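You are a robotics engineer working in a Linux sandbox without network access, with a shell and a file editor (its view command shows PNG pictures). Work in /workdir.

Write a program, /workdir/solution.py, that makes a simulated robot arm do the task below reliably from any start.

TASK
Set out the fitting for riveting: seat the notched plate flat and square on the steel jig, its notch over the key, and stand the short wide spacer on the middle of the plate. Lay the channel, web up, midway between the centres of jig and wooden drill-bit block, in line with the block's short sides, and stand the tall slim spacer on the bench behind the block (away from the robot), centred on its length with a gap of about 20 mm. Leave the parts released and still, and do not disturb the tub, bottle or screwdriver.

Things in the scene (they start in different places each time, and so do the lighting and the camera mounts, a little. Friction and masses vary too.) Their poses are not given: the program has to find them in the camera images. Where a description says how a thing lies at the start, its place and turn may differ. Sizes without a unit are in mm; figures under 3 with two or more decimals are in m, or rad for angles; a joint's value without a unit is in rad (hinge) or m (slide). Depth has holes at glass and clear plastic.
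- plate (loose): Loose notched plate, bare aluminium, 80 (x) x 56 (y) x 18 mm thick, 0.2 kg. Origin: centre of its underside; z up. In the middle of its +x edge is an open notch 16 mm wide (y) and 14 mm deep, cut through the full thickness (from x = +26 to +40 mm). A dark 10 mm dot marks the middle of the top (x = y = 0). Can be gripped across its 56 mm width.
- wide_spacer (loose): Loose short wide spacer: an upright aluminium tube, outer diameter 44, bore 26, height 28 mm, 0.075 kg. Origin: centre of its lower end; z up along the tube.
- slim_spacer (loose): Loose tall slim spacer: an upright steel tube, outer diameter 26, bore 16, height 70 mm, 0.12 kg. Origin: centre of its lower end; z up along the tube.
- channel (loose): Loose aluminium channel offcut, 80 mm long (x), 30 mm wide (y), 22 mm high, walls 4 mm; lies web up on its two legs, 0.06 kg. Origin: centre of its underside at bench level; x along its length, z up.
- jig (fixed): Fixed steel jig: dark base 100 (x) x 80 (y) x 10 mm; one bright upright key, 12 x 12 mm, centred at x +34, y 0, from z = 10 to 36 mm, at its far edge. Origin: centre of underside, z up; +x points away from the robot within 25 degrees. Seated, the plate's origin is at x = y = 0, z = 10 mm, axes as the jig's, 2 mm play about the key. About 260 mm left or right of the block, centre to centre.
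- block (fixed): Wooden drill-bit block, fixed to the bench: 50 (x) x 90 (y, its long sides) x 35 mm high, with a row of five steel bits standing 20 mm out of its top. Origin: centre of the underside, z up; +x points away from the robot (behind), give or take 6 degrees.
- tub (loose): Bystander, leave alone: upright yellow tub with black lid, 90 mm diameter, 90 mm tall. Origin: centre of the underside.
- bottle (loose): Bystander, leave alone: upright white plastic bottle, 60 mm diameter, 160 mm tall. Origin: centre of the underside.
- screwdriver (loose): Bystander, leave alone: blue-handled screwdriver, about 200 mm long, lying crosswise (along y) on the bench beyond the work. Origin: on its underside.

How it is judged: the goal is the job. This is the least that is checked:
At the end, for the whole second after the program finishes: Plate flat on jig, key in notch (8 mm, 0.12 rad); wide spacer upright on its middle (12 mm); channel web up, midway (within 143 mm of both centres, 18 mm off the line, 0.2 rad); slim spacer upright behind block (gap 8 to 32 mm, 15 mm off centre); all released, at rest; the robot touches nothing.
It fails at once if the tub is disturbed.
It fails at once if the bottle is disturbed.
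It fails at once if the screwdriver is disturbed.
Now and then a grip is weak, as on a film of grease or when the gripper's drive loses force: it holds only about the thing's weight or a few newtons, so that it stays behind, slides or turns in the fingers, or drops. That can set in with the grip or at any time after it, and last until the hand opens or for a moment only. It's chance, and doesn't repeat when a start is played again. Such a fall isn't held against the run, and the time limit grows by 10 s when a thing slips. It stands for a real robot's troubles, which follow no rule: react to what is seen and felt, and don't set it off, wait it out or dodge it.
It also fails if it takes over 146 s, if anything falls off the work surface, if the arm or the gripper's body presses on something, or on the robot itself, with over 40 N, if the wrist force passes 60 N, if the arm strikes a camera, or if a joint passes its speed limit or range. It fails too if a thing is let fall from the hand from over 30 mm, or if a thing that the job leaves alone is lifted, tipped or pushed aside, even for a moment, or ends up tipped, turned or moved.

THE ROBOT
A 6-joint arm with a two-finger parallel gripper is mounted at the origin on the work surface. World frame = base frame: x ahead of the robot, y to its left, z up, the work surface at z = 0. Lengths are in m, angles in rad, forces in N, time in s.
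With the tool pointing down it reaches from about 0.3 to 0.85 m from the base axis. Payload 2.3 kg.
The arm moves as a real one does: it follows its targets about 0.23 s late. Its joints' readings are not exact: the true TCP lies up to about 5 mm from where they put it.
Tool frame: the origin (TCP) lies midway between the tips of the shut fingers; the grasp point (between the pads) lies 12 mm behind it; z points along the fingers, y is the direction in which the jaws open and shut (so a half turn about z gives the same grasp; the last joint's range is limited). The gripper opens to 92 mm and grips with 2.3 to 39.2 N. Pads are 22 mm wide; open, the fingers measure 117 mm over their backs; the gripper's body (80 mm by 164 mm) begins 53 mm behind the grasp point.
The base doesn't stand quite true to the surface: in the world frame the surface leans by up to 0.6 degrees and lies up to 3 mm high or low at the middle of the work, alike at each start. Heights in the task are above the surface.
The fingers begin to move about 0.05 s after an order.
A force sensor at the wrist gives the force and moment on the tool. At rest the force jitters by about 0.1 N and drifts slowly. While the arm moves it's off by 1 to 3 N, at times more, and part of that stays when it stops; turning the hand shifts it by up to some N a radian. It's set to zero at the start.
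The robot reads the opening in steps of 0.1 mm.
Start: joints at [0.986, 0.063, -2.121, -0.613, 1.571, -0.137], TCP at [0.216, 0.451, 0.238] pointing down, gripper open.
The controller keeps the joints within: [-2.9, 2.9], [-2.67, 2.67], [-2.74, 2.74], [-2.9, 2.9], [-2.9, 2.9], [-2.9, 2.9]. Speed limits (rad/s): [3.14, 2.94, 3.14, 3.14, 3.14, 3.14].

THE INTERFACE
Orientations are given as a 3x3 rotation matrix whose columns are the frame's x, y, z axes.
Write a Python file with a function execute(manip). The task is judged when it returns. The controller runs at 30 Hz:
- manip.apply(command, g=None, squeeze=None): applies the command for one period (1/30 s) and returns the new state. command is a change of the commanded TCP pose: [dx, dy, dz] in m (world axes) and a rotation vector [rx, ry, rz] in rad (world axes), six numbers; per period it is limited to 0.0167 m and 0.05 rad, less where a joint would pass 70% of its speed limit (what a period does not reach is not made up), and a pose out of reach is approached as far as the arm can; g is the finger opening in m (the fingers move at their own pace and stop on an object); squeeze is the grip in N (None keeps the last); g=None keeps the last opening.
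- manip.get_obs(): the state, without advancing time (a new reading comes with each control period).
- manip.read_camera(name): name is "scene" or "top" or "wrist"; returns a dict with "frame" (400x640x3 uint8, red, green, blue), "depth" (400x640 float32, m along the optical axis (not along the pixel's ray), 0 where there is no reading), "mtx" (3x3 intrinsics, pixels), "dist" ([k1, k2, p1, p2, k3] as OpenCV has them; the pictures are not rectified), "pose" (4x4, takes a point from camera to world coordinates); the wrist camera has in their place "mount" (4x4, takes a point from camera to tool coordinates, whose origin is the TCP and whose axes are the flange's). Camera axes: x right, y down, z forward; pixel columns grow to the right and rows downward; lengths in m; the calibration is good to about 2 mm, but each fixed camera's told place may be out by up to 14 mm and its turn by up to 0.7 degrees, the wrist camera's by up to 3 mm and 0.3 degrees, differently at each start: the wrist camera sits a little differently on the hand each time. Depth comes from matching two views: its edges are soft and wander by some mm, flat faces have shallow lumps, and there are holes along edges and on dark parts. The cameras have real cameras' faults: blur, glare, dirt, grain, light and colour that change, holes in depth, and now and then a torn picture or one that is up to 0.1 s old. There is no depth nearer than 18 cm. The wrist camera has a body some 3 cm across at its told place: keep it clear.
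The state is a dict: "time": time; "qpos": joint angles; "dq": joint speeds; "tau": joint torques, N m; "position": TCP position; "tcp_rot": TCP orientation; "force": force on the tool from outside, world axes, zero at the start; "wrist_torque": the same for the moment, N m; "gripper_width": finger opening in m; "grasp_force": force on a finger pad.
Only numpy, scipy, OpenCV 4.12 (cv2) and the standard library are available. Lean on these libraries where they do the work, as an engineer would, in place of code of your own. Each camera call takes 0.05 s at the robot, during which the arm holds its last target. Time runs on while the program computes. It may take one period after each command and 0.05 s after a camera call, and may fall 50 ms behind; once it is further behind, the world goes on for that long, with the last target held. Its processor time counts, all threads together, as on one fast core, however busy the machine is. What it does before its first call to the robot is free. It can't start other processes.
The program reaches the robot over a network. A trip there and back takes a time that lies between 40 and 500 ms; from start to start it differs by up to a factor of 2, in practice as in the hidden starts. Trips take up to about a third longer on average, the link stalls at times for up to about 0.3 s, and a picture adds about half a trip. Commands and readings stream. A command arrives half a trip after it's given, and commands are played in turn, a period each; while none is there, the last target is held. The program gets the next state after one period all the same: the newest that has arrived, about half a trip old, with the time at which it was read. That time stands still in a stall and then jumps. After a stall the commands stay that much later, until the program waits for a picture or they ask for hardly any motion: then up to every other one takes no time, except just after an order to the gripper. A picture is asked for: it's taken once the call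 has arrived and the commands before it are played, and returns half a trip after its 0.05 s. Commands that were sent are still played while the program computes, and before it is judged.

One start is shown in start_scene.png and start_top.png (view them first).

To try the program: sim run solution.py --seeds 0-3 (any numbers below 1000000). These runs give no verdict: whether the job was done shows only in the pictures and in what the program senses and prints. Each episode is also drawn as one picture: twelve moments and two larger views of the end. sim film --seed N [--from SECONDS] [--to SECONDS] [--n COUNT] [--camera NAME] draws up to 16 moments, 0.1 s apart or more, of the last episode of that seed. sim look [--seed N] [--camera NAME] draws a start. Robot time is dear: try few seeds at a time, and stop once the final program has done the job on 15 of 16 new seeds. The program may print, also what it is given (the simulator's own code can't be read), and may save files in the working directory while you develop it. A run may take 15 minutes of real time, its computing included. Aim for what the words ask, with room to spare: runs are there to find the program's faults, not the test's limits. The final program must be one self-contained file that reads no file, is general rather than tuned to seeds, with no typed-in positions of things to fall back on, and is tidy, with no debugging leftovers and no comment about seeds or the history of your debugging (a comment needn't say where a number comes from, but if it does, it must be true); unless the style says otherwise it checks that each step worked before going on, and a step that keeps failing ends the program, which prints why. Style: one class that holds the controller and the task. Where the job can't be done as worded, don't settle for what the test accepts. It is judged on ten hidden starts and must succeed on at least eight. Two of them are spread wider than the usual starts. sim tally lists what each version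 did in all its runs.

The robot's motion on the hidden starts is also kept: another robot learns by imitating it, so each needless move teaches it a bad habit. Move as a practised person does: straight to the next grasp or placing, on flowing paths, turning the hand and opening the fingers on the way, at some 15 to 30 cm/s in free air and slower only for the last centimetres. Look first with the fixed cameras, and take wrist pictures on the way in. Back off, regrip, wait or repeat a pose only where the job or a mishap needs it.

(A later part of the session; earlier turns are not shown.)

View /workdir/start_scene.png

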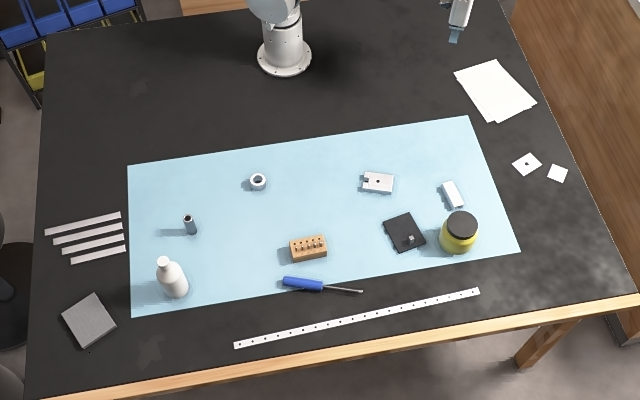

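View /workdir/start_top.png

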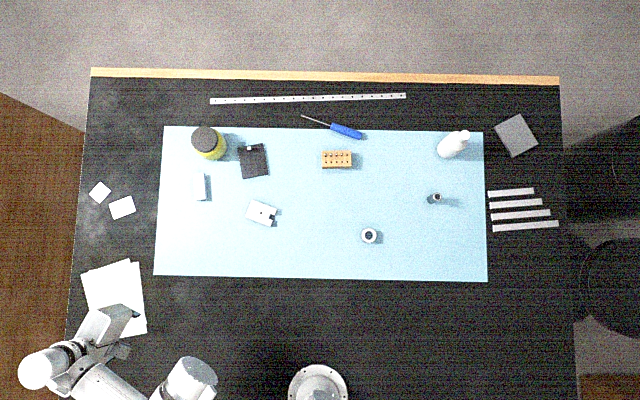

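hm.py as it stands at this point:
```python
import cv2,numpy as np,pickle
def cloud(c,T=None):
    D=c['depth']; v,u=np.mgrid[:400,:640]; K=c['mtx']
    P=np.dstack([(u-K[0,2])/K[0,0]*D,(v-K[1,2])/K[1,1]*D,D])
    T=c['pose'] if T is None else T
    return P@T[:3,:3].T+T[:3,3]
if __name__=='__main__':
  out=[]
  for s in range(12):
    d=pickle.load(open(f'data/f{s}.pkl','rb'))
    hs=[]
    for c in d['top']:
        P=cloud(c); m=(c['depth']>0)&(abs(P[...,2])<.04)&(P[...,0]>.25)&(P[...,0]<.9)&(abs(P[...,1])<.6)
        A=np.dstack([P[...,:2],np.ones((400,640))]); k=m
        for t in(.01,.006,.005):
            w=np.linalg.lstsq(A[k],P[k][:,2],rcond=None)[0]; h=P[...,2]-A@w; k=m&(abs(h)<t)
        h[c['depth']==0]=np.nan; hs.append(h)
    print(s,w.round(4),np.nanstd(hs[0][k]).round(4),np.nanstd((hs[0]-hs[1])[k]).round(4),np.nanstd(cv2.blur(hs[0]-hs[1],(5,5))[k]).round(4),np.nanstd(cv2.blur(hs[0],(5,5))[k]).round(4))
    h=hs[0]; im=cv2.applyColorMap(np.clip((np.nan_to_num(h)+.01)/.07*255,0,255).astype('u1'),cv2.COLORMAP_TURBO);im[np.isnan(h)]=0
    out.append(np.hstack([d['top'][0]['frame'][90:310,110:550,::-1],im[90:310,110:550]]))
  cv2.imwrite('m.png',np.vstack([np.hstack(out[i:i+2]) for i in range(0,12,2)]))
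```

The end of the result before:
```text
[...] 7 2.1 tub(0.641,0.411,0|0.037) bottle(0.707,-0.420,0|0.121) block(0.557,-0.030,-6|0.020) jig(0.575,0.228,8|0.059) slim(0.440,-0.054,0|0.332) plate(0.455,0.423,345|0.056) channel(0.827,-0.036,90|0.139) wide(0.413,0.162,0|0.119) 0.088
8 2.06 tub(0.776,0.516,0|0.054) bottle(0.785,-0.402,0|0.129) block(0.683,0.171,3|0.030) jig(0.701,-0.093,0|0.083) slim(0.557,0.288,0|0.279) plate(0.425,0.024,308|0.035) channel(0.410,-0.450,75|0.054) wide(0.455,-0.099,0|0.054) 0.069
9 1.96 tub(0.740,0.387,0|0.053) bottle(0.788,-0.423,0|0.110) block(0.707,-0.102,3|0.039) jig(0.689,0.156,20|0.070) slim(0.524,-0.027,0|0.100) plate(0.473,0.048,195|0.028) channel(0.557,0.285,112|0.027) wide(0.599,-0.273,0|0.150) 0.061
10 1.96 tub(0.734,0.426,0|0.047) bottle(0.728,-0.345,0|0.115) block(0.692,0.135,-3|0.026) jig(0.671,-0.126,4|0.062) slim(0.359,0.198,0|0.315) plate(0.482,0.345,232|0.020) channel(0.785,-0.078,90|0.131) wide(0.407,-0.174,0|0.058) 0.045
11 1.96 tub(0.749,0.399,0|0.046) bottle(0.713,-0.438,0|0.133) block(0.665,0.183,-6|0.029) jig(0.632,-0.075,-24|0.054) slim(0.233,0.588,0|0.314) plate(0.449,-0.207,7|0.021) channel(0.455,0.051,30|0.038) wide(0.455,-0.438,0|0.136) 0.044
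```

```bash
cd /workdir; cat > explore.py <<'E'
import numpy as np, pickle
from scipy.spatial.transform import Rotation as Rot
L={4349913:dict(plate=(.524,.054,-100),jig=(.689,-.147,-4),block=(.713,.108,0),slim=(.41,-.162,0),channel=(.476,-.312,-68),wide=(.614,.225,0)),
4145231:dict(plate=(.449,-.207,7),jig=(.632,-.075,-24),block=(.665,.183,0),channel=(.455,.051,30),wide=(.455,-.438,0),slim=(.56,.39,0))}
def execute(m):
    o=m.get_obs();c=m.read_camera('top');key=int(abs(c['pose'][0,3])*1e7);P=L[key]
    st=dict(p=o['position'].copy(),yaw=np.arctan2(o['tcp_rot'][1,0],o['tcp_rot'][0,0]));log=[];pics=[]
    def step(d,dy=0,**k):
        o=m.apply(np.r_[d,0,0,dy],**k);st['p']=st['p']+d;st['yaw']+=dy;log.append((st['p'].copy(),st['yaw'],o));return o
    def go(p,yaw,v=.2):
        d=np.array(p)-st['p'];dy=yaw-st['yaw'];n=int(max(np.linalg.norm(d)/v,abs(dy)/.9,.4)*30)+1
        for s in np.diff(.5-.5*np.cos(np.linspace(0,np.pi,n+1))):step(d*s,dy*s)
    def wait(n,**k):
        for _ in range(n):step(np.zeros(3),**k)
    def pic(tag):
        a=m.get_obs();c=m.read_camera('wrist');pics.append((tag,c,a,m.get_obs(),st['p'].copy(),st['yaw']))
    for n in ['wide','block','channel','slim','jig','plate']:
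        if key==4145231 and n=='slim':continue
        x,y,a=P[n];a=np.radians(a)
        go([x,y,.14 if n!='wide' else .17],a);pic(n+'0');wait(8);pic(n+'1')
        if n in('jig','plate','channel','wide'):
            go([x,y,.07],a);wait(10);pic(n+'2');go([x,y,.14],a)
    wait(25,g=0,squeeze=15);pic('shut');wait(25,g=.056);pic('56')
    pickle.dump((log,pics),open(f'data/e{key}.pkl','wb'))
E
sim run explore.py --seeds 0; sim run explore.py --seeds 11
cat > v.py <<'E'
import pickle,cv2,numpy as np,sys
from hm import cloud
log,pics=pickle.load(open(sys.argv[1],'rb'));out=[]
for tag,c,a,b,p,yaw in pics:
    print(tag,round(a['time'],3),round(b['time'],3),((b['position']-p)*1000).round(1),b['qpos'].round(3),round(yaw,3))
    if tag not in sys.argv[2:]:continue
    T=np.eye(4);T[:3,:3]=b['tcp_rot'];T[:3,3]=b['position'];z=cloud(c,T@c['mount'])[...,2]
    h=cv2.applyColorMap(np.clip((z+.01)/.06*255,0,255).astype('u1'),cv2.COLORMAP_TURBO);h[c['depth']==0]=0
    out.append(np.vstack([c['frame'][...,::-1],h]))
cv2.imwrite(sys.argv[1][5:-4]+'.png',np.vstack([np.hstack(out[:3]),np.hstack(out[3:])]))
E
python3 v.py data/e4349913.pkl plate2 jig2 channel2 wide2 block1 slim1;python3 v.py data/e4145231.pkl plate2 jig2 jig1 wide2 block1 shut
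```

View /workdir/e4349913.png

View /workdir/e4145231.png

```text
seed 0: ran (22.92 s)
  peaks (forces smoothed over 0.04 s; joint_speed as a share of its limit): {'wrist_N': 0.89, 'joint_speed': 0.5}
seed 0 drawn, picture: /workdir/pics/film_14_0.png
1 run
seed 11: ran (23.13 s)
  peaks (forces smoothed over 0.04 s; joint_speed as a share of its limit): {'wrist_N': 0.89, 'joint_speed': 0.37}
seed 11 drawn, picture: /workdir/pics/film_15_11.png
1 run
wide0 2.467 2.65 [-6.5  3.5  1. ] [ 0.254  0.533 -1.718 -0.68   1.571  0.236] 0.0
wide1 2.925 3.092 [-0.3  0.5  0.7] [ 0.247  0.544 -1.701 -0.675  1.571  0.247] 0.0
wide2 3.958 4.117 [1.1 0.4 3.8] [ 0.247  0.738 -1.754 -0.925  1.571  0.247] 0.0
block0 5.308 5.508 [-9.2 11.3 -1.5] [ 0.072  0.728 -1.484 -0.64   1.571  0.076] 0.0
block1 5.767 5.933 [-0.5  1.1  0.8] [ 0.057  0.74  -1.454 -0.623  1.571  0.056] 0.0
channel0 8.375 8.542 [3.1 6.6 0.5] [-0.688  0.431 -2.034 -0.894  1.571  0.481] -1.187
channel1 8.825 9.0 [0.4 0.5 0.6] [-0.699  0.433 -2.031 -0.894  1.571  0.487] -1.187
channel2 9.767 9.942 [ 1.  -0.6  3.4] [-0.7    0.608 -2.063 -1.103  1.571  0.487] -1.187
slim0 11.7 11.858 [ 2.2 -7.  -1. ] [-0.543  0.192 -2.424 -1.04   1.571 -0.48 ] 0.0
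slim1 12.125 12.3 [ 0.1 -0.2  0.1] [-0.532  0.18  -2.439 -1.048  1.571 -0.53 ] 0.0
jig0 13.7 13.875 [-9.3 -0.5 -0.3] [-0.312  0.686 -1.564 -0.681  1.571 -0.247] -0.07
jig1 14.142 14.308 [-0.4  0.1  1. ] [-0.307  0.703 -1.526 -0.658  1.571 -0.237] -0.07
jig2 15.075 15.233 [ 0.9 -0.1  3.5] [-0.307  0.829 -1.552 -0.812  1.571 -0.237] -0.07
plate0 17.542 17.775 [ 3.  -4.4 -1. ] [-0.036  0.36  -2.16  -0.944  1.571  1.665] -1.745
plate1 18.042 18.192 [ 0.2 -0.2  0.1] [-0.028  0.353 -2.171 -0.952  1.571  1.717] -1.745
plate2 18.967 19.133 [-0.3  0.1  1.8] [-0.027  0.552 -2.207 -1.187  1.571  1.718] -1.745
shut 20.4 20.567 [-0.   0.1  0.2] [-0.027  0.352 -2.172 -0.952  1.571  1.718] -1.745
56 21.408 21.583 [0.1 0.2 0.4] [-0.027  0.352 -2.172 -0.952  1.571  1.718] -1.745
wide0 4.733 5.075 [-0.9  4.2  0.9] [-0.872  0.488 -1.797 -0.715  1.571 -0.877] -0.0
wide1 5.342 5.467 [0.1 0.5 0.7] [-0.874  0.496 -1.785 -0.71   1.571 -0.874] -0.0
wide2 6.333 6.475 [ 0.9 -0.6  3.8] [-0.874  0.701 -1.839 -0.973  1.571 -0.874] -0.0
block0 10.208 10.333 [-1.8 -5.6  0.4] [ 0.162  0.666 -1.599 -0.694  1.571  0.161] 0.0
block1 10.6 10.733 [-0.  -0.4  0.6] [ 0.169  0.672 -1.586 -0.687  1.571  0.169] 0.0
channel0 12.0 12.133 [10.5  7.6  0.7] [-0.021  0.237 -2.353 -1.017  1.571 -0.514] 0.524
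channel1 12.392 12.533 [0.8 0.7 0.1] [-0.036  0.217 -2.386 -1.031  1.571 -0.559] 0.524
channel2 13.3 13.45 [1.  0.1 2.9] [-0.038  0.473 -2.431 -1.337  1.571 -0.561] 0.524
jig0 14.983 15.108 [-12.6   9.3  -1.1] [-0.215  0.54  -1.842 -0.81   1.571  0.13 ] -0.419
jig1 15.375 15.525 [-0.7  0.8  0.7] [-0.225  0.562 -1.795 -0.786  1.571  0.191] -0.419
jig2 16.283 16.425 [ 1.  -0.1  3.5] [-0.225  0.71  -1.821 -0.962  1.571  0.194] -0.419
plate0 17.992 18.117 [11.8  9.4 -1. ] [-0.542  0.305 -2.25  -0.979  1.571 -0.621] 0.122
plate1 18.383 18.517 [ 0.7  0.8 -0.1] [-0.568  0.29  -2.274 -0.992  1.571 -0.689] 0.122
plate2 19.283 19.425 [-0.6  0.7  1.7] [-0.57   0.511 -2.314 -1.249  1.571 -0.692] 0.122
shut 20.692 20.842 [0.  0.2 0.2] [-0.57   0.289 -2.275 -0.993  1.571 -0.692] 0.122
56 21.675 21.808 [0.1 0.1 0.4] [-0.57   0.288 -2.275 -0.993  1.571 -0.692] 0.122
```

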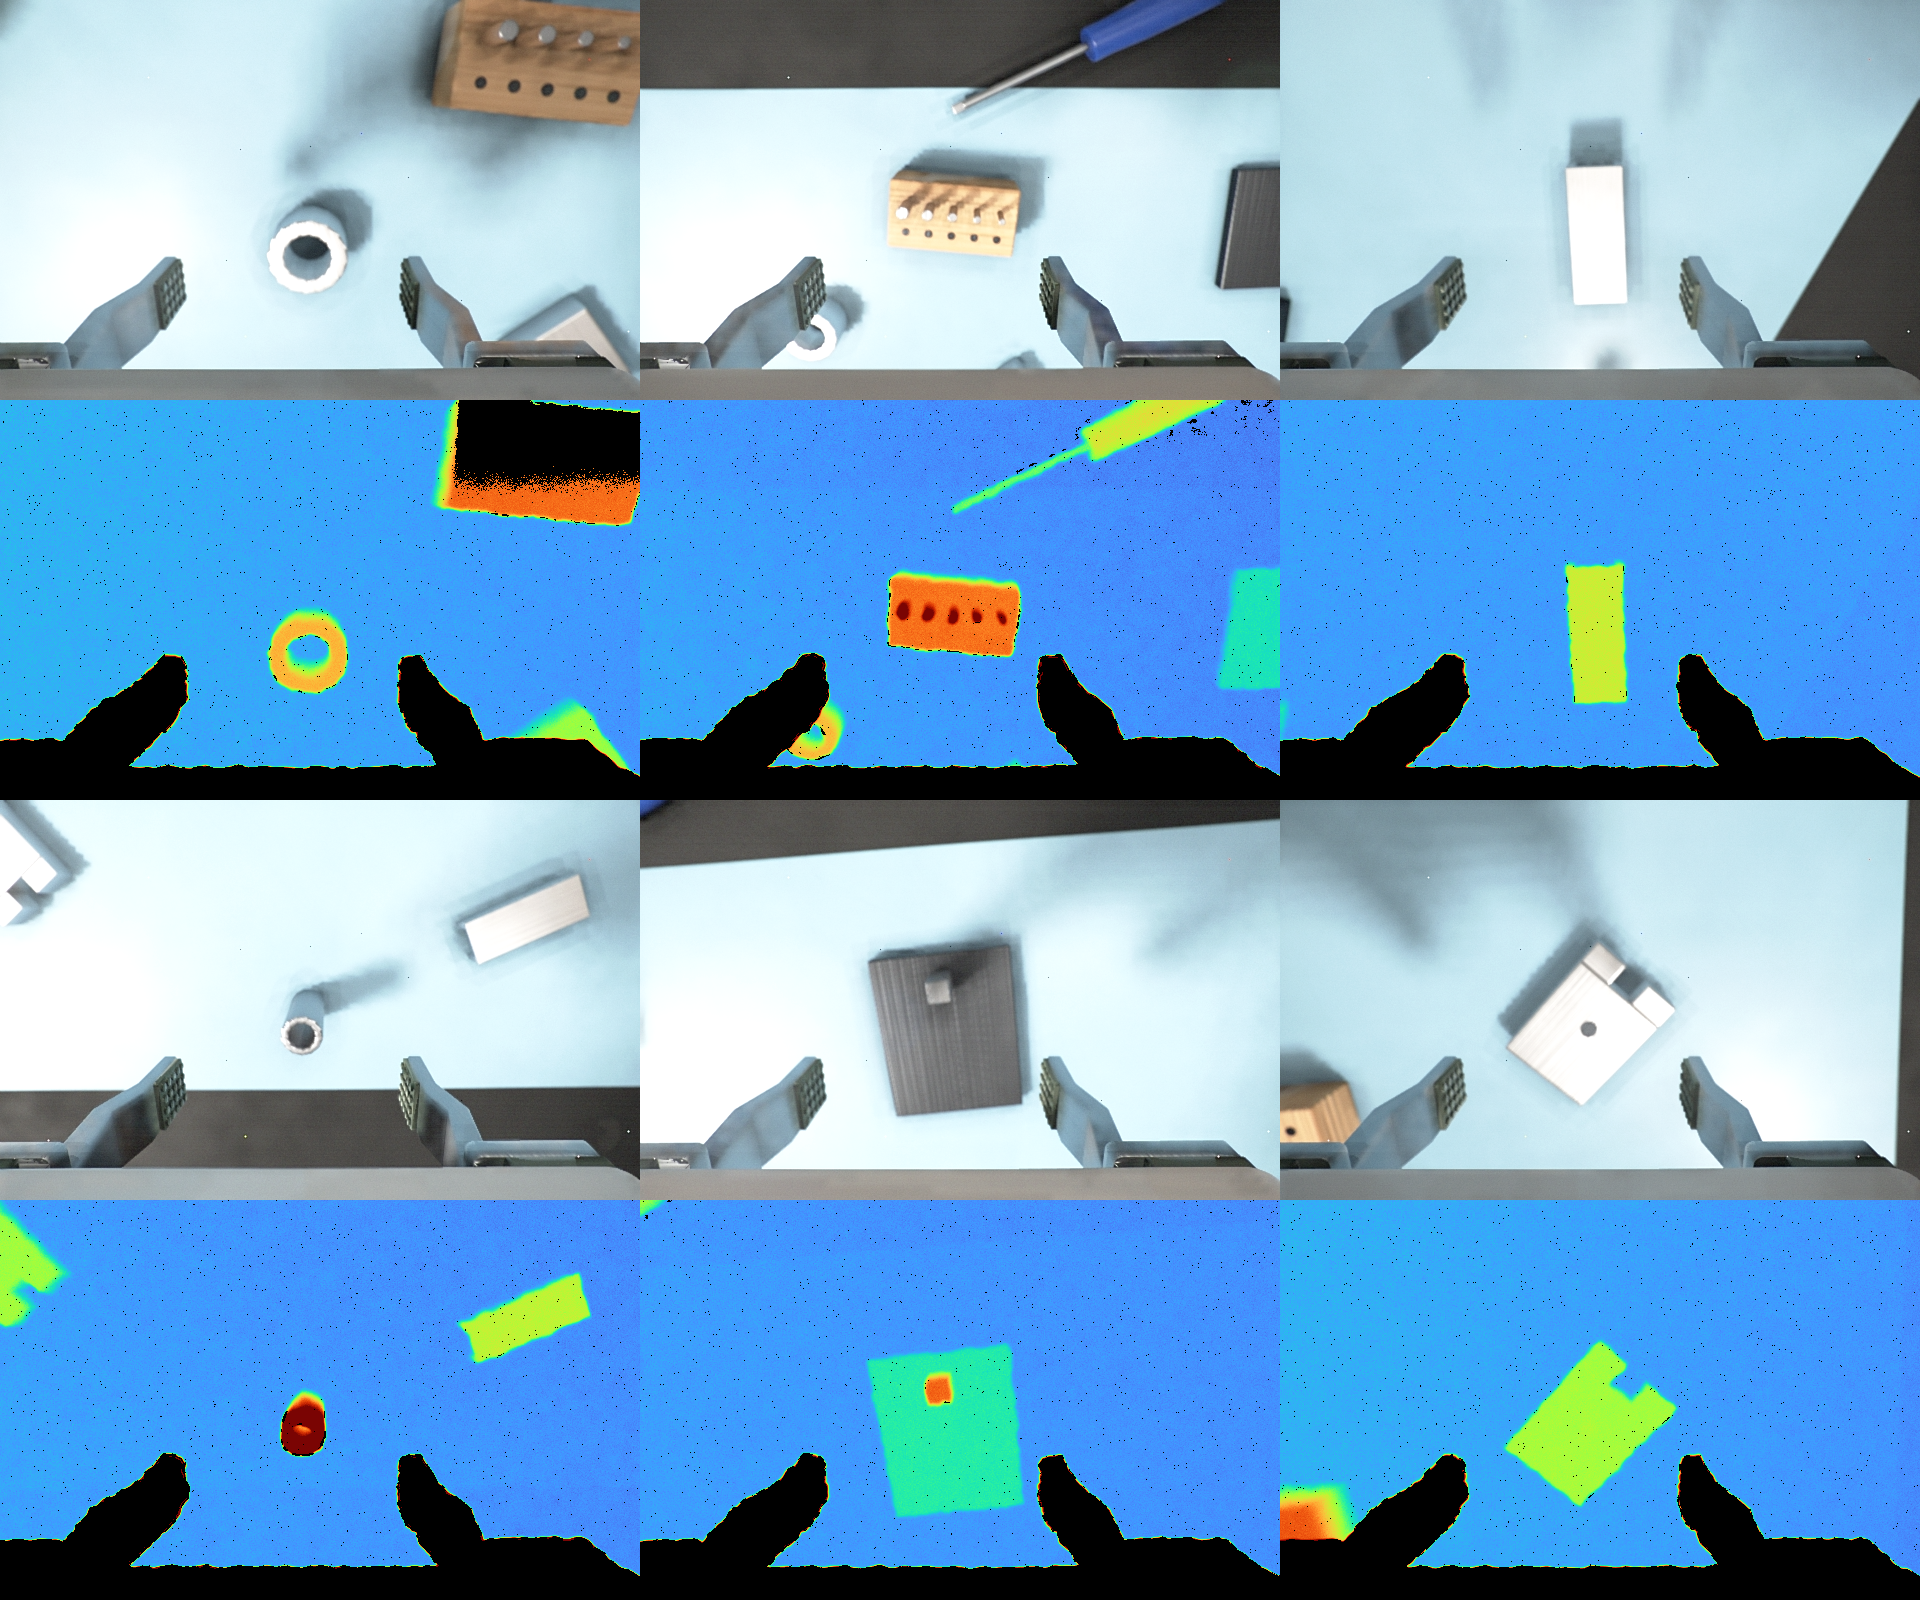

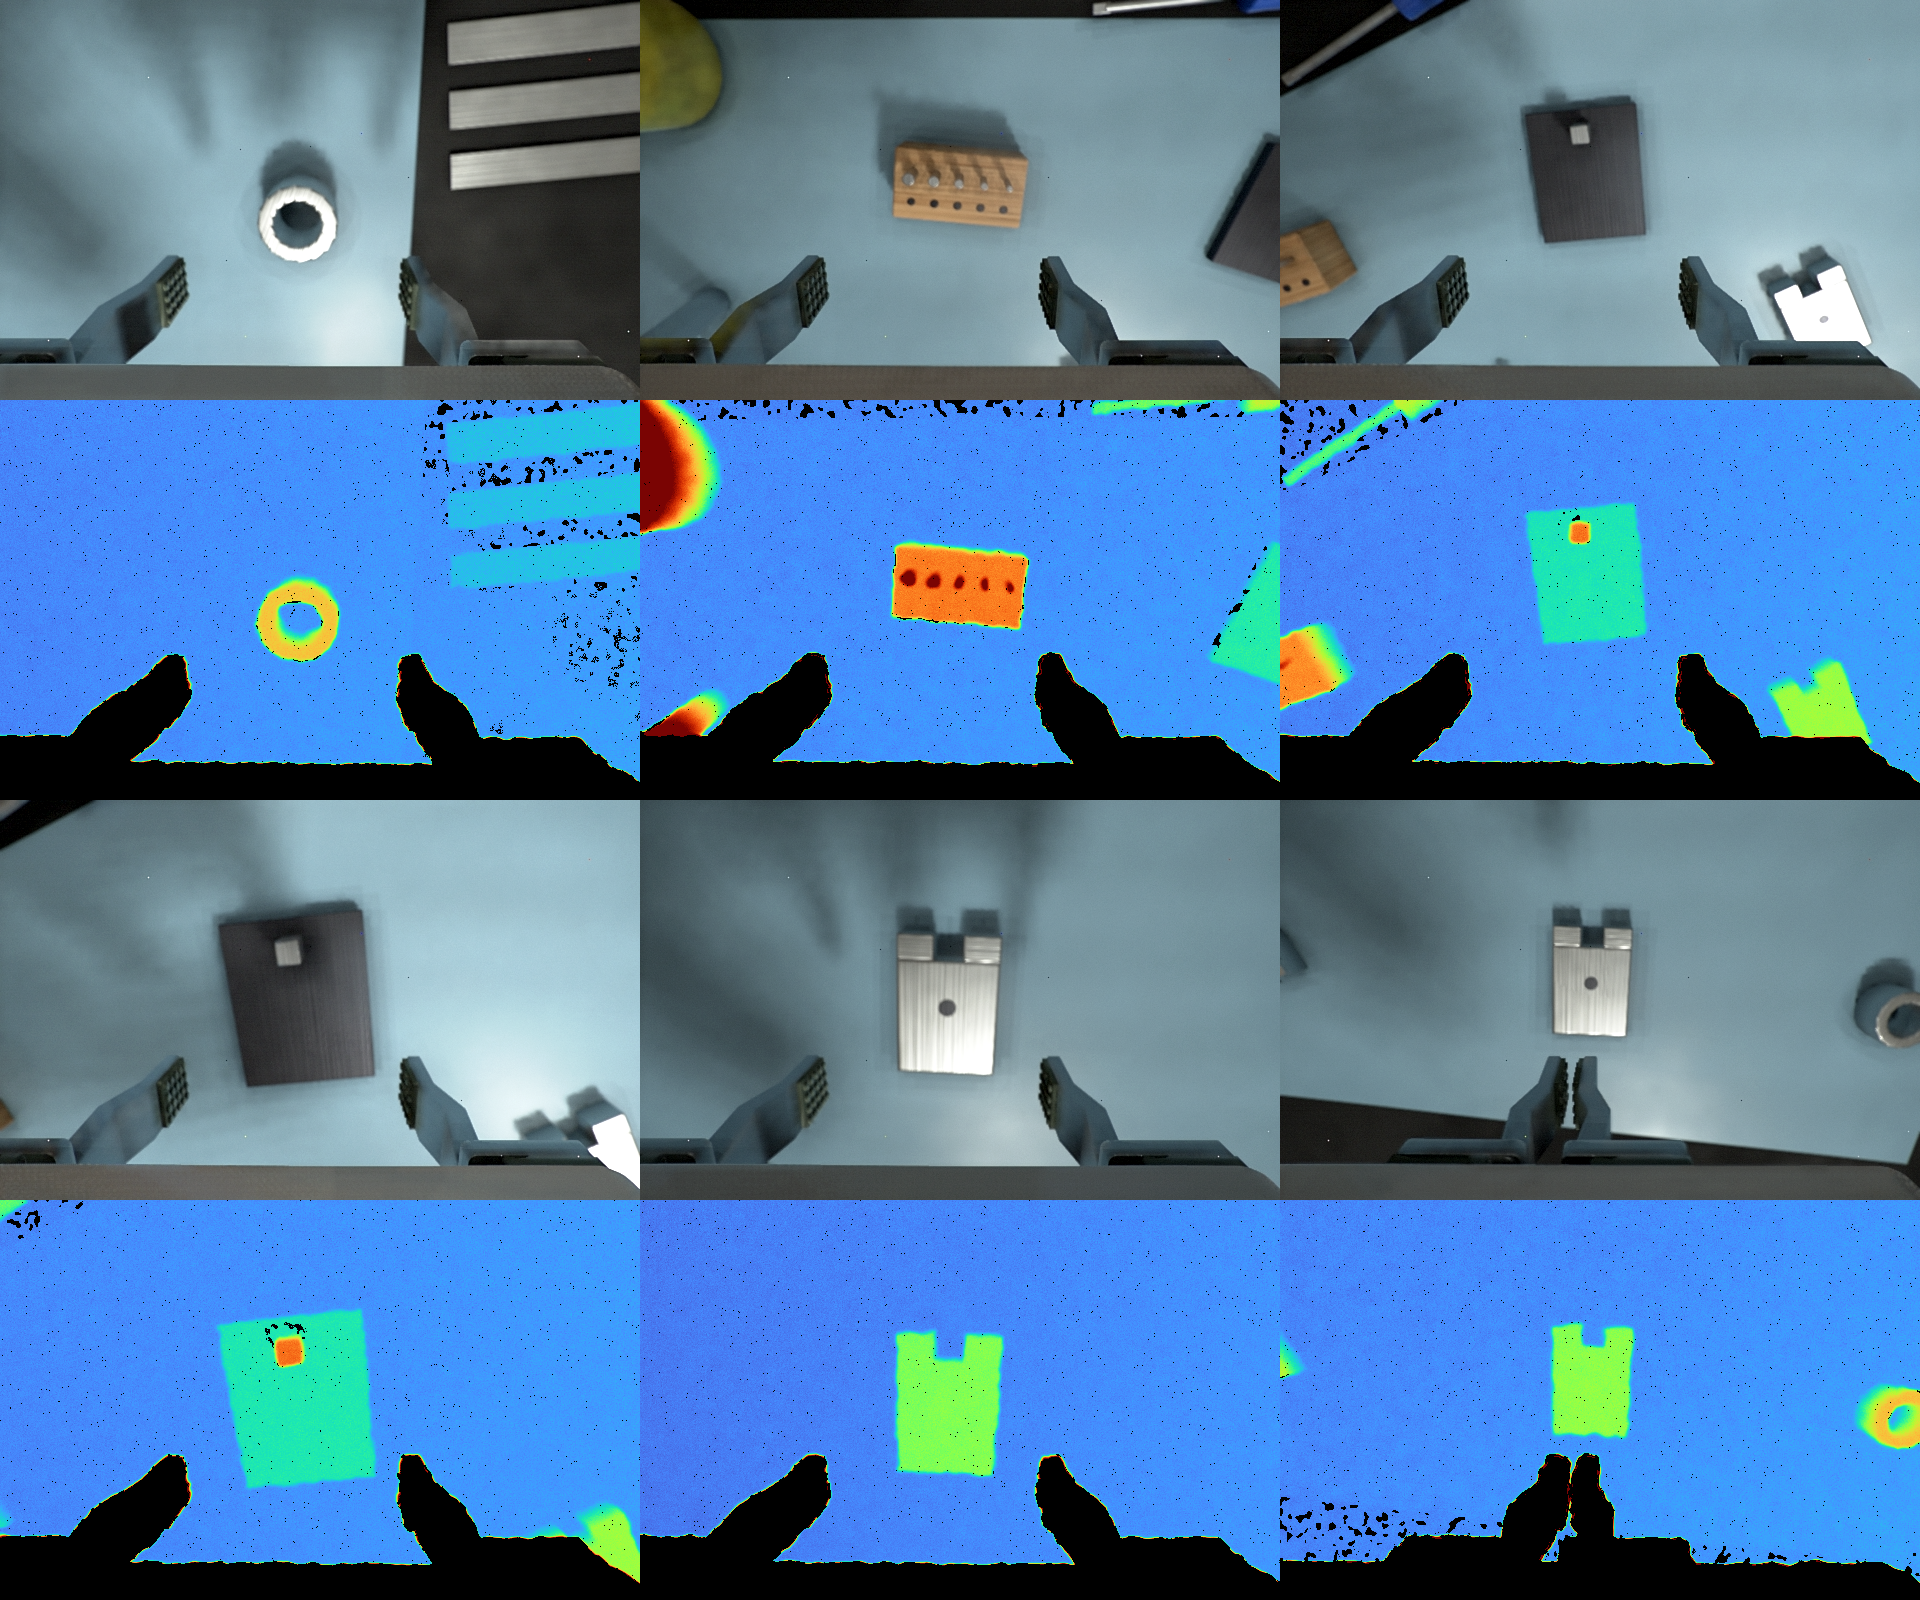

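```bash
cd /workdir; cat > dyn.py <<'E'
import pickle,numpy as np,cv2
from hm import cloud
np.set_printoptions(suppress=True,linewidth=200)
log,pics=pickle.load(open('data/e4349913.pkl','rb'))
for p,y,o in log:
    if 2.0<o['time']<4.3 or 12.8<o['time']<14.2 or 19.5<o['time']<20.4: print(round(o['time'],3),(p*1000).round(1),(o['position']*1000).round(1),o['force'].round(2),round(o['gripper_width'],4),round(o['grasp_force'],1))
F=np.array([o['force'] for _,_,o in log]);print(F.min(0),F.max(0))
for f in('e4349913','e4145231'):
  log,pics=pickle.load(open(f'data/{f}.pkl','rb'))
  for tag,c,a,b,p,yaw in pics:
    T=np.eye(4);T[:3,:3]=b['tcp_rot'];T[:3,3]=b['position'];T=T@c['mount']
    v,u=np.mgrid[:400:4,:640:4];D=c['depth'][::4,::4].ravel()
    r=cv2.undistortPoints(np.dstack([u,v]).reshape(-1,1,2).astype('f4'),c['mtx'],c['dist'])[:,0]
    P=(np.c_[r*D[:,None],D]@T[:3,:3].T+T[:3,3])[D>0];A=np.c_[P[:,:2]-p[:2],np.ones(len(P))];k=abs(P[:,2]-np.median(P[:,2]))<.005
    for t in(.003,.002,.0015):w=np.linalg.lstsq(A[k],P[k,2],rcond=None)[0];h=P[:,2]-A@w;k=abs(h)<t
    print(tag,p.round(2),round(yaw,2),(w*1000).round(1),(h[k].std()*1000).round(2), 'off',(np.hypot(*b['position'][:2])*np.sin(np.arctan2(b['position'][1],b['position'][0])-b['qpos'][0])).round(4))
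out=[]
for s in range(12):
    c=pickle.load(open(f'data/f{s}.pkl','rb'))['wrist'][0]
    m=cv2.medianBlur((c['depth']==0).astype('u1'),5)
    im=c['frame'][...,::-1].copy();im[cv2.morphologyEx(m,cv2.MORPH_GRADIENT,np.ones((2,2)))>0]=(0,0,255);out.append(im[230:390,120:480])
    l=np.mean([np.nonzero(m[r,100:292])[0].max()+100 for r in range(268,305)]);r=np.mean([np.nonzero(m[r,292:500])[0].min()+292 for r in range(268,305)])
    print(s,l.round(1),r.round(1),(l+r)/2,r-l)
cv2.imwrite('m.png',cv2.resize(np.vstack([np.hstack(out[i:i+3]) for i in range(0,12,3)]),None,fx=1.7,fy=1.7))
E
python3 dyn.py
```

View /workdir/m.png

```text
2.033 [581.1 243.7 175.6] [516.3 280.8 186.5] [1.99 0.33 0.26] 0.0918 0.0
2.067 [585.9 241.  174.8] [523.7 276.5 185.2] [ 0.89 -1.18 -0.59] 0.0918 0.0
2.1 [590.3 238.5 174.1] [531.  272.3 183.9] [ 0.23 -0.26  0.98] 0.0918 0.0
2.133 [594.3 236.2 173.4] [537.9 268.3 182.7] [-0.04 -0.17  0.66] 0.0918 0.0
2.167 [598.  234.1 172.7] [544.7 264.4 181.5] [-0.09 -0.37 -0.7 ] 0.0918 0.0
2.2 [601.3 232.2 172.2] [551.2 260.6 180.3] [-0.8  -0.93  0.18] 0.0918 0.0
2.233 [604.3 230.5 171.7] [557.4 257.  179.2] [0.44 0.17 0.34] 0.0918 0.0
2.25 [606.8 229.1 171.2] [560.4 255.3 178.7] [ 1.18 -0.5   0.97] 0.0918 0.0
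2.3 [609.  227.8 170.9] [568.9 250.3 177.1] [0.57 0.74 0.78] 0.0918 0.0
2.333 [610.8 226.8 170.5] [574.3 247.2 176.2] [1.11 1.02 0.06] 0.0918 0.0
2.367 [612.2 226.  170.3] [579.3 244.3 175.3] [-0.02 -0.38 -0.63] 0.0918 0.0
2.4 [613.2 225.5 170.1] [583.9 241.6 174.5] [ 0.68 -0.6  -0.9 ] 0.0918 0.0
2.433 [613.8 225.1 170. ] [588.3 239.  173.7] [ 1.08 -0.29 -1.01] 0.0918 0.0
2.467 [614. 225. 170.] [592.2 236.7 173. ] [ 0.74 -0.17 -0.  ] 0.0918 0.0
2.692 [614. 225. 170.] [609.3 227.6 170.9] [ 0.45 -0.52 -0.3 ] 0.0918 0.0
2.725 [614. 225. 170.] [610.4 227.1 170.8] [ 0.88 -0.18 -1.02] 0.0918 0.0
2.75 [614. 225. 170.] [611.  226.7 170.8] [ 0.7  -0.16 -0.64] 0.0918 0.0
2.792 [614. 225. 170.] [611.8 226.3 170.7] [ 0.7  -0.25 -0.49] 0.0918 0.0
2.825 [614. 225. 170.] [612.2 226.1 170.7] [ 0.42 -0.38 -0.1 ] 0.0918 0.0
2.858 [614. 225. 170.] [612.5 226.  170.8] [ 0.42 -0.64  0.02] 0.0918 0.0
2.892 [614. 225. 170.] [612.8 225.9 170.8] [ 0.47 -0.95  0.  ] 0.0918 0.0
2.925 [614. 225. 170.] [613.  225.8 170.8] [ 0.92 -0.6  -0.21] 0.0918 0.0
3.125 [614. 225. 169.] [613.8 225.4 170.7] [ 0.8  -0.28 -0.3 ] 0.0918 0.0
3.15 [614.  225.  166.2] [613.8 225.4 170.7] [ 0.81 -0.49 -0.48] 0.0918 0.0
3.192 [614.  225.  161.6] [613.8 225.4 170.6] [ 0.73 -0.67 -0.26] 0.0918 0.0
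3.225 [614.  225.  155.4] [613.9 225.3 170.5] [ 0.78 -0.69 -0.16] 0.0918 0.0
3.258 [614.  225.  147.8] [613.9 225.3 170.5] [ 0.78 -0.37 -0.03] 0.0918 0.0
3.292 [614.  225.  139.1] [613.9 225.3 170.3] [ 0.59 -0.48 -0.06] 0.0918 0.0
3.317 [614.  225.  129.8] [613.9 225.2 170. ] [ 0.72 -1.04 -0.17] 0.0918 0.0
3.358 [614. 225. 120.] [614.4 225.3 169.5] [ 0.37 -0.99 -0.06] 0.0918 0.0
3.383 [614.  225.  110.2] [614.9 225.5 169. ] [ 0.38 -0.67  0.05] 0.0918 0.0
3.425 [614.  225.  100.9] [615.8 225.7 166.9] [ 0.16 -0.57  1.22] 0.0918 0.0
3.458 [614.  225.   92.2] [616.3 225.8 163.8] [ 0.58 -0.23  1.32] 0.0918 0.0
3.483 [614.  225.   84.6] [616.5 225.8 160.4] [0.56 0.47 0.61] 0.0918 0.0
3.525 [614.  225.   78.4] [616.5 225.8 153.2] [ 1.33 -0.44 -0.14] 0.0918 0.0
3.558 [614.  225.   73.8] [616.4 225.8 146.2] [ 1.29 -2.05 -0.07] 0.0918 0.0
3.592 [614. 225.  71.] [616.2 225.8 138.2] [0.1  0.03 0.38] 0.0918 0.0
3.617 [614. 225.  70.] [616.  225.7 131.9] [-0.01 -0.87 -1.14] 0.0918 0.0
3.658 [614. 225.  70.] [615.6 225.6 120.8] [-0.33 -0.96 -0.88] 0.0918 0.0
3.692 [614. 225.  70.] [615.2 225.5 112. ] [ 0.41 -1.41  0.09] 0.0918 0.0
3.725 [614. 225.  70.] [614.7 225.3 103.5] [-0.67 -0.7  -0.22] 0.0918 0.0
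3.75 [614. 225.  70.] [614.3 225.2  97.5] [ 0.54 -0.47 -0.92] 0.0918 0.0
3.792 [614. 225.  70.] [613.6 225.   88.6] [ 0.62 -1.33 -0.44] 0.0918 0.0
3.825 [614. 225.  70.] [613.1 224.9  82.8] [ 1.63 -0.84 -0.59] 0.0918 0.0
3.85 [614. 225.  70.] [612.8 224.8  79.4] [ 1.19 -0.73 -0.64] 0.0918 0.0
3.892 [614. 225.  70.] [612.6 224.7  75.3] [ 0.74 -0.48 -1.49] 0.0918 0.0
3.925 [614. 225.  70.] [612.8 224.8  73.4] [ 0.17 -0.25 -1.04] 0.0918 0.0
3.958 [614. 225.  70.] [613.1 224.9  72.7] [ 0.31 -0.24 -0.56] 0.0918 0.0
4.158 [614. 225.  71.] [615.2 225.4  73.8] [ 0.55 -0.89  0.02] 0.0918 0.0
4.192 [614. 225.  74.] [615.2 225.4  73.6] [ 0.55 -0.64  0.04] 0.0918 0.0
4.225 [614.  225.   78.8] [615.1 225.4  73.2] [ 0.69 -0.73  0.11] 0.0918 0.0
4.258 [614.  225.   85.1] [614.9 225.3  72.7] [ 0.88 -0.79  0.19] 0.0918 0.0
4.292 [614.  225.   92.6] [614.7 225.3  72.3] [ 0.45 -0.36 -0.19] 0.0918 0.0
12.833 [ 498.5 -157.2  140. ] [ 433.2 -160.8  141.1] [-0.75 -0.43  0.67] 0.0918 0.0
12.867 [ 508.4 -156.7  140. ] [ 438.5 -160.6  141. ] [-0.36 -0.66 -0.08] 0.0918 0.0
12.9 [ 518.5 -156.2  140. ] [ 444.2 -160.3  140.9] [-0.16 -0.5  -0.71] 0.0918 0.0
12.933 [ 528.7 -155.6  140. ] [ 450.5 -160.   140.8] [ 0.3  -0.95 -0.32] 0.0918 0.0
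12.958 [ 539.1 -155.1  140. ] [ 455.5 -159.7  140.8] [ 0.39 -0.92  1.01] 0.0918 0.0
13.0 [ 549.5 -154.5  140. ] [ 464.7 -159.3  140.7] [ 0.37 -1.74  0.12] 0.0918 0.0
13.025 [ 559.9 -153.9  140. ] [ 470.6 -159.1  140.7] [ 0.7  -2.07 -0.17] 0.0918 0.0
13.067 [ 570.3 -153.4  140. ] [ 481.1 -158.6  140.7] [ 0.97  0.26 -0.06] 0.0918 0.0
13.1 [ 580.5 -152.8  140. ] [ 490.  -158.2  140.8] [ 0.72  0.63 -0.64] 0.0918 0.0
13.133 [ 590.6 -152.3  140. ] [ 499.2 -157.8  140.8] [ 0.27 -0.87  0.75] 0.0918 0.0
13.158 [ 600.5 -151.8  140. ] [ 506.3 -157.5  140.8] [ 1.06 -0.6   0.75] 0.0918 0.0
13.192 [ 610.  -151.2  140. ] [ 515.9 -157.1  140.8] [ 0.44 -0.    0.5 ] 0.0918 0.0
13.225 [ 619.2 -150.7  140. ] [ 525.8 -156.6  140.7] [-0.01 -0.88 -0.04] 0.0918 0.0
13.258 [ 628.1 -150.3  140. ] [ 535.8 -156.1  140.7] [ 0.15  0.31 -0.01] 0.0918 0.0
13.292 [ 636.5 -149.8  140. ] [ 545.9 -155.6  140.6] [ 0.96 -0.56 -1.36] 0.0918 0.0
13.333 [ 644.4 -149.4  140. ] [ 558.5 -155.   140.6] [ 1.01 -0.62 -0.09] 0.0918 0.0
13.367 [ 651.8 -149.   140. ] [ 568.6 -154.4  140.5] [ 0.92  0.03 -1.04] 0.0918 0.0
13.4 [ 658.6 -148.6  140. ] [ 578.6 -153.9  140.5] [ 1.24 -0.48 -0.37] 0.0918 0.0
13.433 [ 664.8 -148.3  140. ] [ 588.4 -153.3  140.4] [-0.17  0.11  1.17] 0.0918 0.0
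13.467 [ 670.3 -148.   140. ] [ 598.  -152.8  140.4] [-0.47 -0.02  1.04] 0.0918 0.0
13.492 [ 675.2 -147.7  140. ] [ 605.  -152.4  140.3] [-0.65 -0.03 -0.49] 0.0918 0.0
13.533 [ 679.4 -147.5  140. ] [ 616.4 -151.7  140.3] [ 0.17  1.3  -1.22] 0.0918 0.0
13.567 [ 682.8 -147.3  140. ] [ 625.  -151.2  140.2] [ 0.15  0.15 -0.55] 0.0918 0.0
13.6 [ 685.5 -147.2  140. ] [ 633.2 -150.7  140.2] [ 0.55 -0.12 -1.4 ] 0.0918 0.0
13.633 [ 687.4 -147.1  140. ] [ 641.  -150.2  140.1] [-0.06 -0.32 -0.96] 0.0918 0.0
13.667 [ 688.6 -147.   140. ] [ 648.2 -149.7  140. ] [ 1.03 -0.54 -0.05] 0.0918 0.0
13.7 [ 689. -147.  140.] [ 654.9 -149.3  140. ] [ 0.82 -0.72 -0.33] 0.0918 0.0
13.908 [ 689. -147.  140.] [ 682.2 -147.3  139.6] [ 0.45 -0.89  0.21] 0.0918 0.0
13.933 [ 689. -147.  140.] [ 683.7 -147.2  139.6] [ 0.22 -0.8   0.09] 0.0918 0.0
13.975 [ 689. -147.  140.] [ 685.4 -147.   139.5] [-0.18 -0.45  1.08] 0.0918 0.0
14.008 [ 689. -147.  140.] [ 686.2 -146.9  139.4] [ 0.34 -0.44  0.32] 0.0918 0.0
14.042 [ 689. -147.  140.] [ 686.7 -146.7  139.5] [ 0.42 -0.07 -0.12] 0.0918 0.0
14.067 [ 689. -147.  140.] [ 686.9 -146.7  139.6] [ 0.48 -0.06  0.1 ] 0.0918 0.0
14.108 [ 689. -147.  140.] [ 687.3 -146.7  139.9] [ 0.42 -0.31  0.19] 0.0918 0.0
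14.142 [ 689. -147.  140.] [ 687.5 -146.7  140.2] [ 0.48 -0.2  -0.35] 0.0918 0.0
19.533 [524.  54. 139.] [521.4  54.2  81.9] [-0.84 -1.79 -1.02] 0.0918 0.0
19.567 [524.  54. 140.] [521.4  54.2  87.3] [ 0.05 -1.98 -1.08] 0.0918 0.0
19.6 [524.  54. 140.] [521.8  54.2  93.7] [ 0.45 -0.93 -1.63] 0.0918 0.0
19.625 [524.  54. 140.] [522.2  54.2  99. ] [-0.31 -0.45 -0.56] 0.0918 0.0
19.667 [524.  54. 140.] [523.2  54.2 108.2] [-0.39 -0.82 -1.39] 0.0918 0.0
19.7 [524.  54. 140.] [524.   54.1 115.5] [-0.02 -1.97 -0.65] 0.0918 0.0
19.733 [524.  54. 140.] [524.8  54.1 122.2] [-0.98 -1.37  0.78] 0.0903 0.0
19.767 [524.  54. 140.] [525.5  54.1 128. ] [-0.05 -2.    0.96] 0.0873 0.0
19.8 [524.  54. 140.] [525.9  54.1 132.5] [-0.68 -1.07  0.5 ] 0.0837 0.0
19.833 [524.  54. 140.] [526.   54.1 135.7] [-0.75 -1.9  -0.08] 0.0797 0.0
19.858 [524.  54. 140.] [525.9  54.1 137.3] [-0.44 -1.97  0.11] 0.0765 0.0
19.9 [524.  54. 140.] [525.4  54.1 138.6] [-0.92 -1.66  0.35] 0.0712 0.0
19.933 [524.  54. 140.] [524.9  54.1 138.8] [-0.23 -1.46  0.07] 0.0669 0.0
19.967 [524.  54. 140.] [524.3  54.1 138.6] [-0.08 -1.93  0.3 ] 0.0625 0.0
20.0 [524.  54. 140.] [523.9  54.1 138.2] [ 0.04 -1.32 -0.18] 0.0582 0.0
20.033 [524.  54. 140.] [523.5  54.2 137.8] [-0.15 -1.52 -0.27] 0.0538 0.0
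20.067 [524.  54. 140.] [523.3  54.2 137.6] [ 0.08 -1.38 -0.49] 0.0495 0.0
20.1 [524.  54. 140.] [523.2  54.2 137.5] [-0.14 -1.42 -0.08] 0.0452 0.0
20.125 [524.  54. 140.] [523.2  54.2 137.6] [-0.15 -1.37 -0.06] 0.0419 0.0
20.167 [524.  54. 140.] [523.3  54.1 137.9] [-0.08 -1.49  0.04] 0.0364 0.0
20.2 [524.  54. 140.] [523.4  54.2 138.3] [-0.04 -1.54  0.17] 0.032 0.0
20.225 [524.  54. 140.] [523.5  54.1 138.6] [-0.44 -1.29 -0.13] 0.0287 0.0
20.267 [524.  54. 140.] [523.7  54.1 139. ] [-0.05 -1.59 -0.07] 0.0233 0.0
20.292 [524.  54. 140.] [523.8  54.1 139.2] [-0.09 -1.45 -0.02] 0.02 0.0
20.325 [524.  54. 140.] [523.8  54.1 139.5] [ 0.07 -1.36 -0.19] 0.0157 0.0
20.367 [524.  54. 140.] [523.9  54.1 139.8] [-0.25 -1.74  0.15] 0.0102 0.0
[-1.84315747 -3.15590914 -2.95299773] [2.31662773 2.45612797 2.43561504]
wide0 [0.61 0.22 0.17] 0.0 [-4.6  6.   1.6] 0.67 off 0.0683
wide1 [0.61 0.22 0.17] 0.0 [-5.2  5.8  1.8] 0.66 off 0.0683
wide2 [0.61 0.22 0.07] 0.0 [-2.1  6.7  3.1] 0.62 off 0.0683
block0 [0.71 0.11 0.14] 0.0 [-6.   5.6  1.1] 0.65 off 0.0683
block1 [0.71 0.11 0.14] 0.0 [-7.3  5.2  1.5] 0.65 off 0.0683
channel0 [ 0.48 -0.31  0.14] -1.19 [-0.7  2.9  1.2] 0.66 off 0.0683
channel1 [ 0.48 -0.31  0.14] -1.19 [-0.7  2.9  1.3] 0.65 off 0.0683
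channel2 [ 0.48 -0.31  0.07] -1.19 [1.5 0.3 2.2] 0.62 off 0.0683
slim0 [ 0.41 -0.16  0.14] 0.0 [-5.   4.3  1.7] 0.65 off 0.0683
slim1 [ 0.41 -0.16  0.14] 0.0 [-5.2  3.9  1.8] 0.66 off 0.0683
jig0 [ 0.69 -0.15  0.14] -0.07 [-6.6  4.3  0.7] 0.66 off 0.0683
jig1 [ 0.69 -0.15  0.14] -0.07 [-7.2  4.4  1. ] 0.66 off 0.0683
jig2 [ 0.69 -0.15  0.07] -0.07 [-5.   3.6  1.8] 0.64 off 0.0683
plate0 [0.52 0.05 0.14] -1.75 [2.1 1.5 1.8] 0.66 off 0.0683
plate1 [0.52 0.05 0.14] -1.75 [2.6 1.4 1.9] 0.65 off 0.0683
plate2 [0.52 0.05 0.07] -1.75 [8.1 1.4 2.9] 0.62 off 0.0683
shut [0.52 0.05 0.14] -1.75 [2.3 1.3 1.9] 0.66 off 0.0683
56 [0.52 0.05 0.14] -1.75 [2.3 1.4 1.8] 0.66 off 0.0683
wide0 [ 0.45 -0.44  0.17] -0.0 [-6.6 -3.9  0.2] 0.68 off 0.0683
wide1 [ 0.45 -0.44  0.17] -0.0 [-6.3 -4.2  0.6] 0.68 off 0.0683
wide2 [ 0.45 -0.44  0.07] -0.0 [-4.8 -6.7  1.3] 0.63 off 0.0683
block0 [0.66 0.18 0.14] 0.0 [-5.8 -3.1  0.9] 0.66 off 0.0683
block1 [0.66 0.18 0.14] 0.0 [-5.5 -3.   1.1] 0.65 off 0.0683
channel0 [0.45 0.05 0.14] 0.52 [-2.8 -3.9  1.4] 0.65 off 0.0683
channel1 [0.45 0.05 0.14] 0.52 [-3.1 -4.1  1.2] 0.65 off 0.0683
channel2 [0.46 0.05 0.07] 0.52 [ 1.2 -4.2  2.1] 0.62 off 0.0683
jig0 [ 0.63 -0.07  0.14] -0.42 [-6.8 -2.9  0.4] 0.64 off 0.0683
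jig1 [ 0.63 -0.07  0.14] -0.42 [-7.2 -2.9  1. ] 0.65 off 0.0683
jig2 [ 0.63 -0.07  0.07] -0.42 [-4.4 -3.6  1.2] 0.62 off 0.0683
plate0 [ 0.45 -0.21  0.14] 0.12 [-6.1 -4.5  1. ] 0.64 off 0.0683
plate1 [ 0.45 -0.21  0.14] 0.12 [-5.8 -5.1  1. ] 0.65 off 0.0683
plate2 [ 0.45 -0.21  0.07] 0.12 [-3.1 -7.   0.2] 0.62 off 0.0683
shut [ 0.45 -0.21  0.14] 0.12 [-5.8 -5.   1.1] 0.65 off 0.0683
56 [ 0.45 -0.21  0.14] 0.12 [-6.2 -4.8  0.9] 0.65 off 0.0683
0 186.8 398.3 292.5405405405405 211.45945945945945
1 179.3 392.6 285.94594594594594 213.35135135135135
2 187.5 394.9 291.1756756756757 207.37837837837836
3 183.6 395.9 289.78378378378375 212.27027027027026
4 186.4 395.7 291.0810810810811 209.29729729729732
5 187.0 372.5 279.7432432432432 185.4864864864865
6 185.5 398.1 291.83783783783787 212.5945945945946
7 181.5 393.8 287.6081081081081 212.29729729729732
8 182.2 393.4 287.81081081081084 211.1891891891892
9 185.9 387.4 286.6756756756757 201.51351351351354
10 180.6 391.3 285.97297297297297 210.7027027027027
11 187.5 396.7 292.06756756756755 209.21621621621622
```

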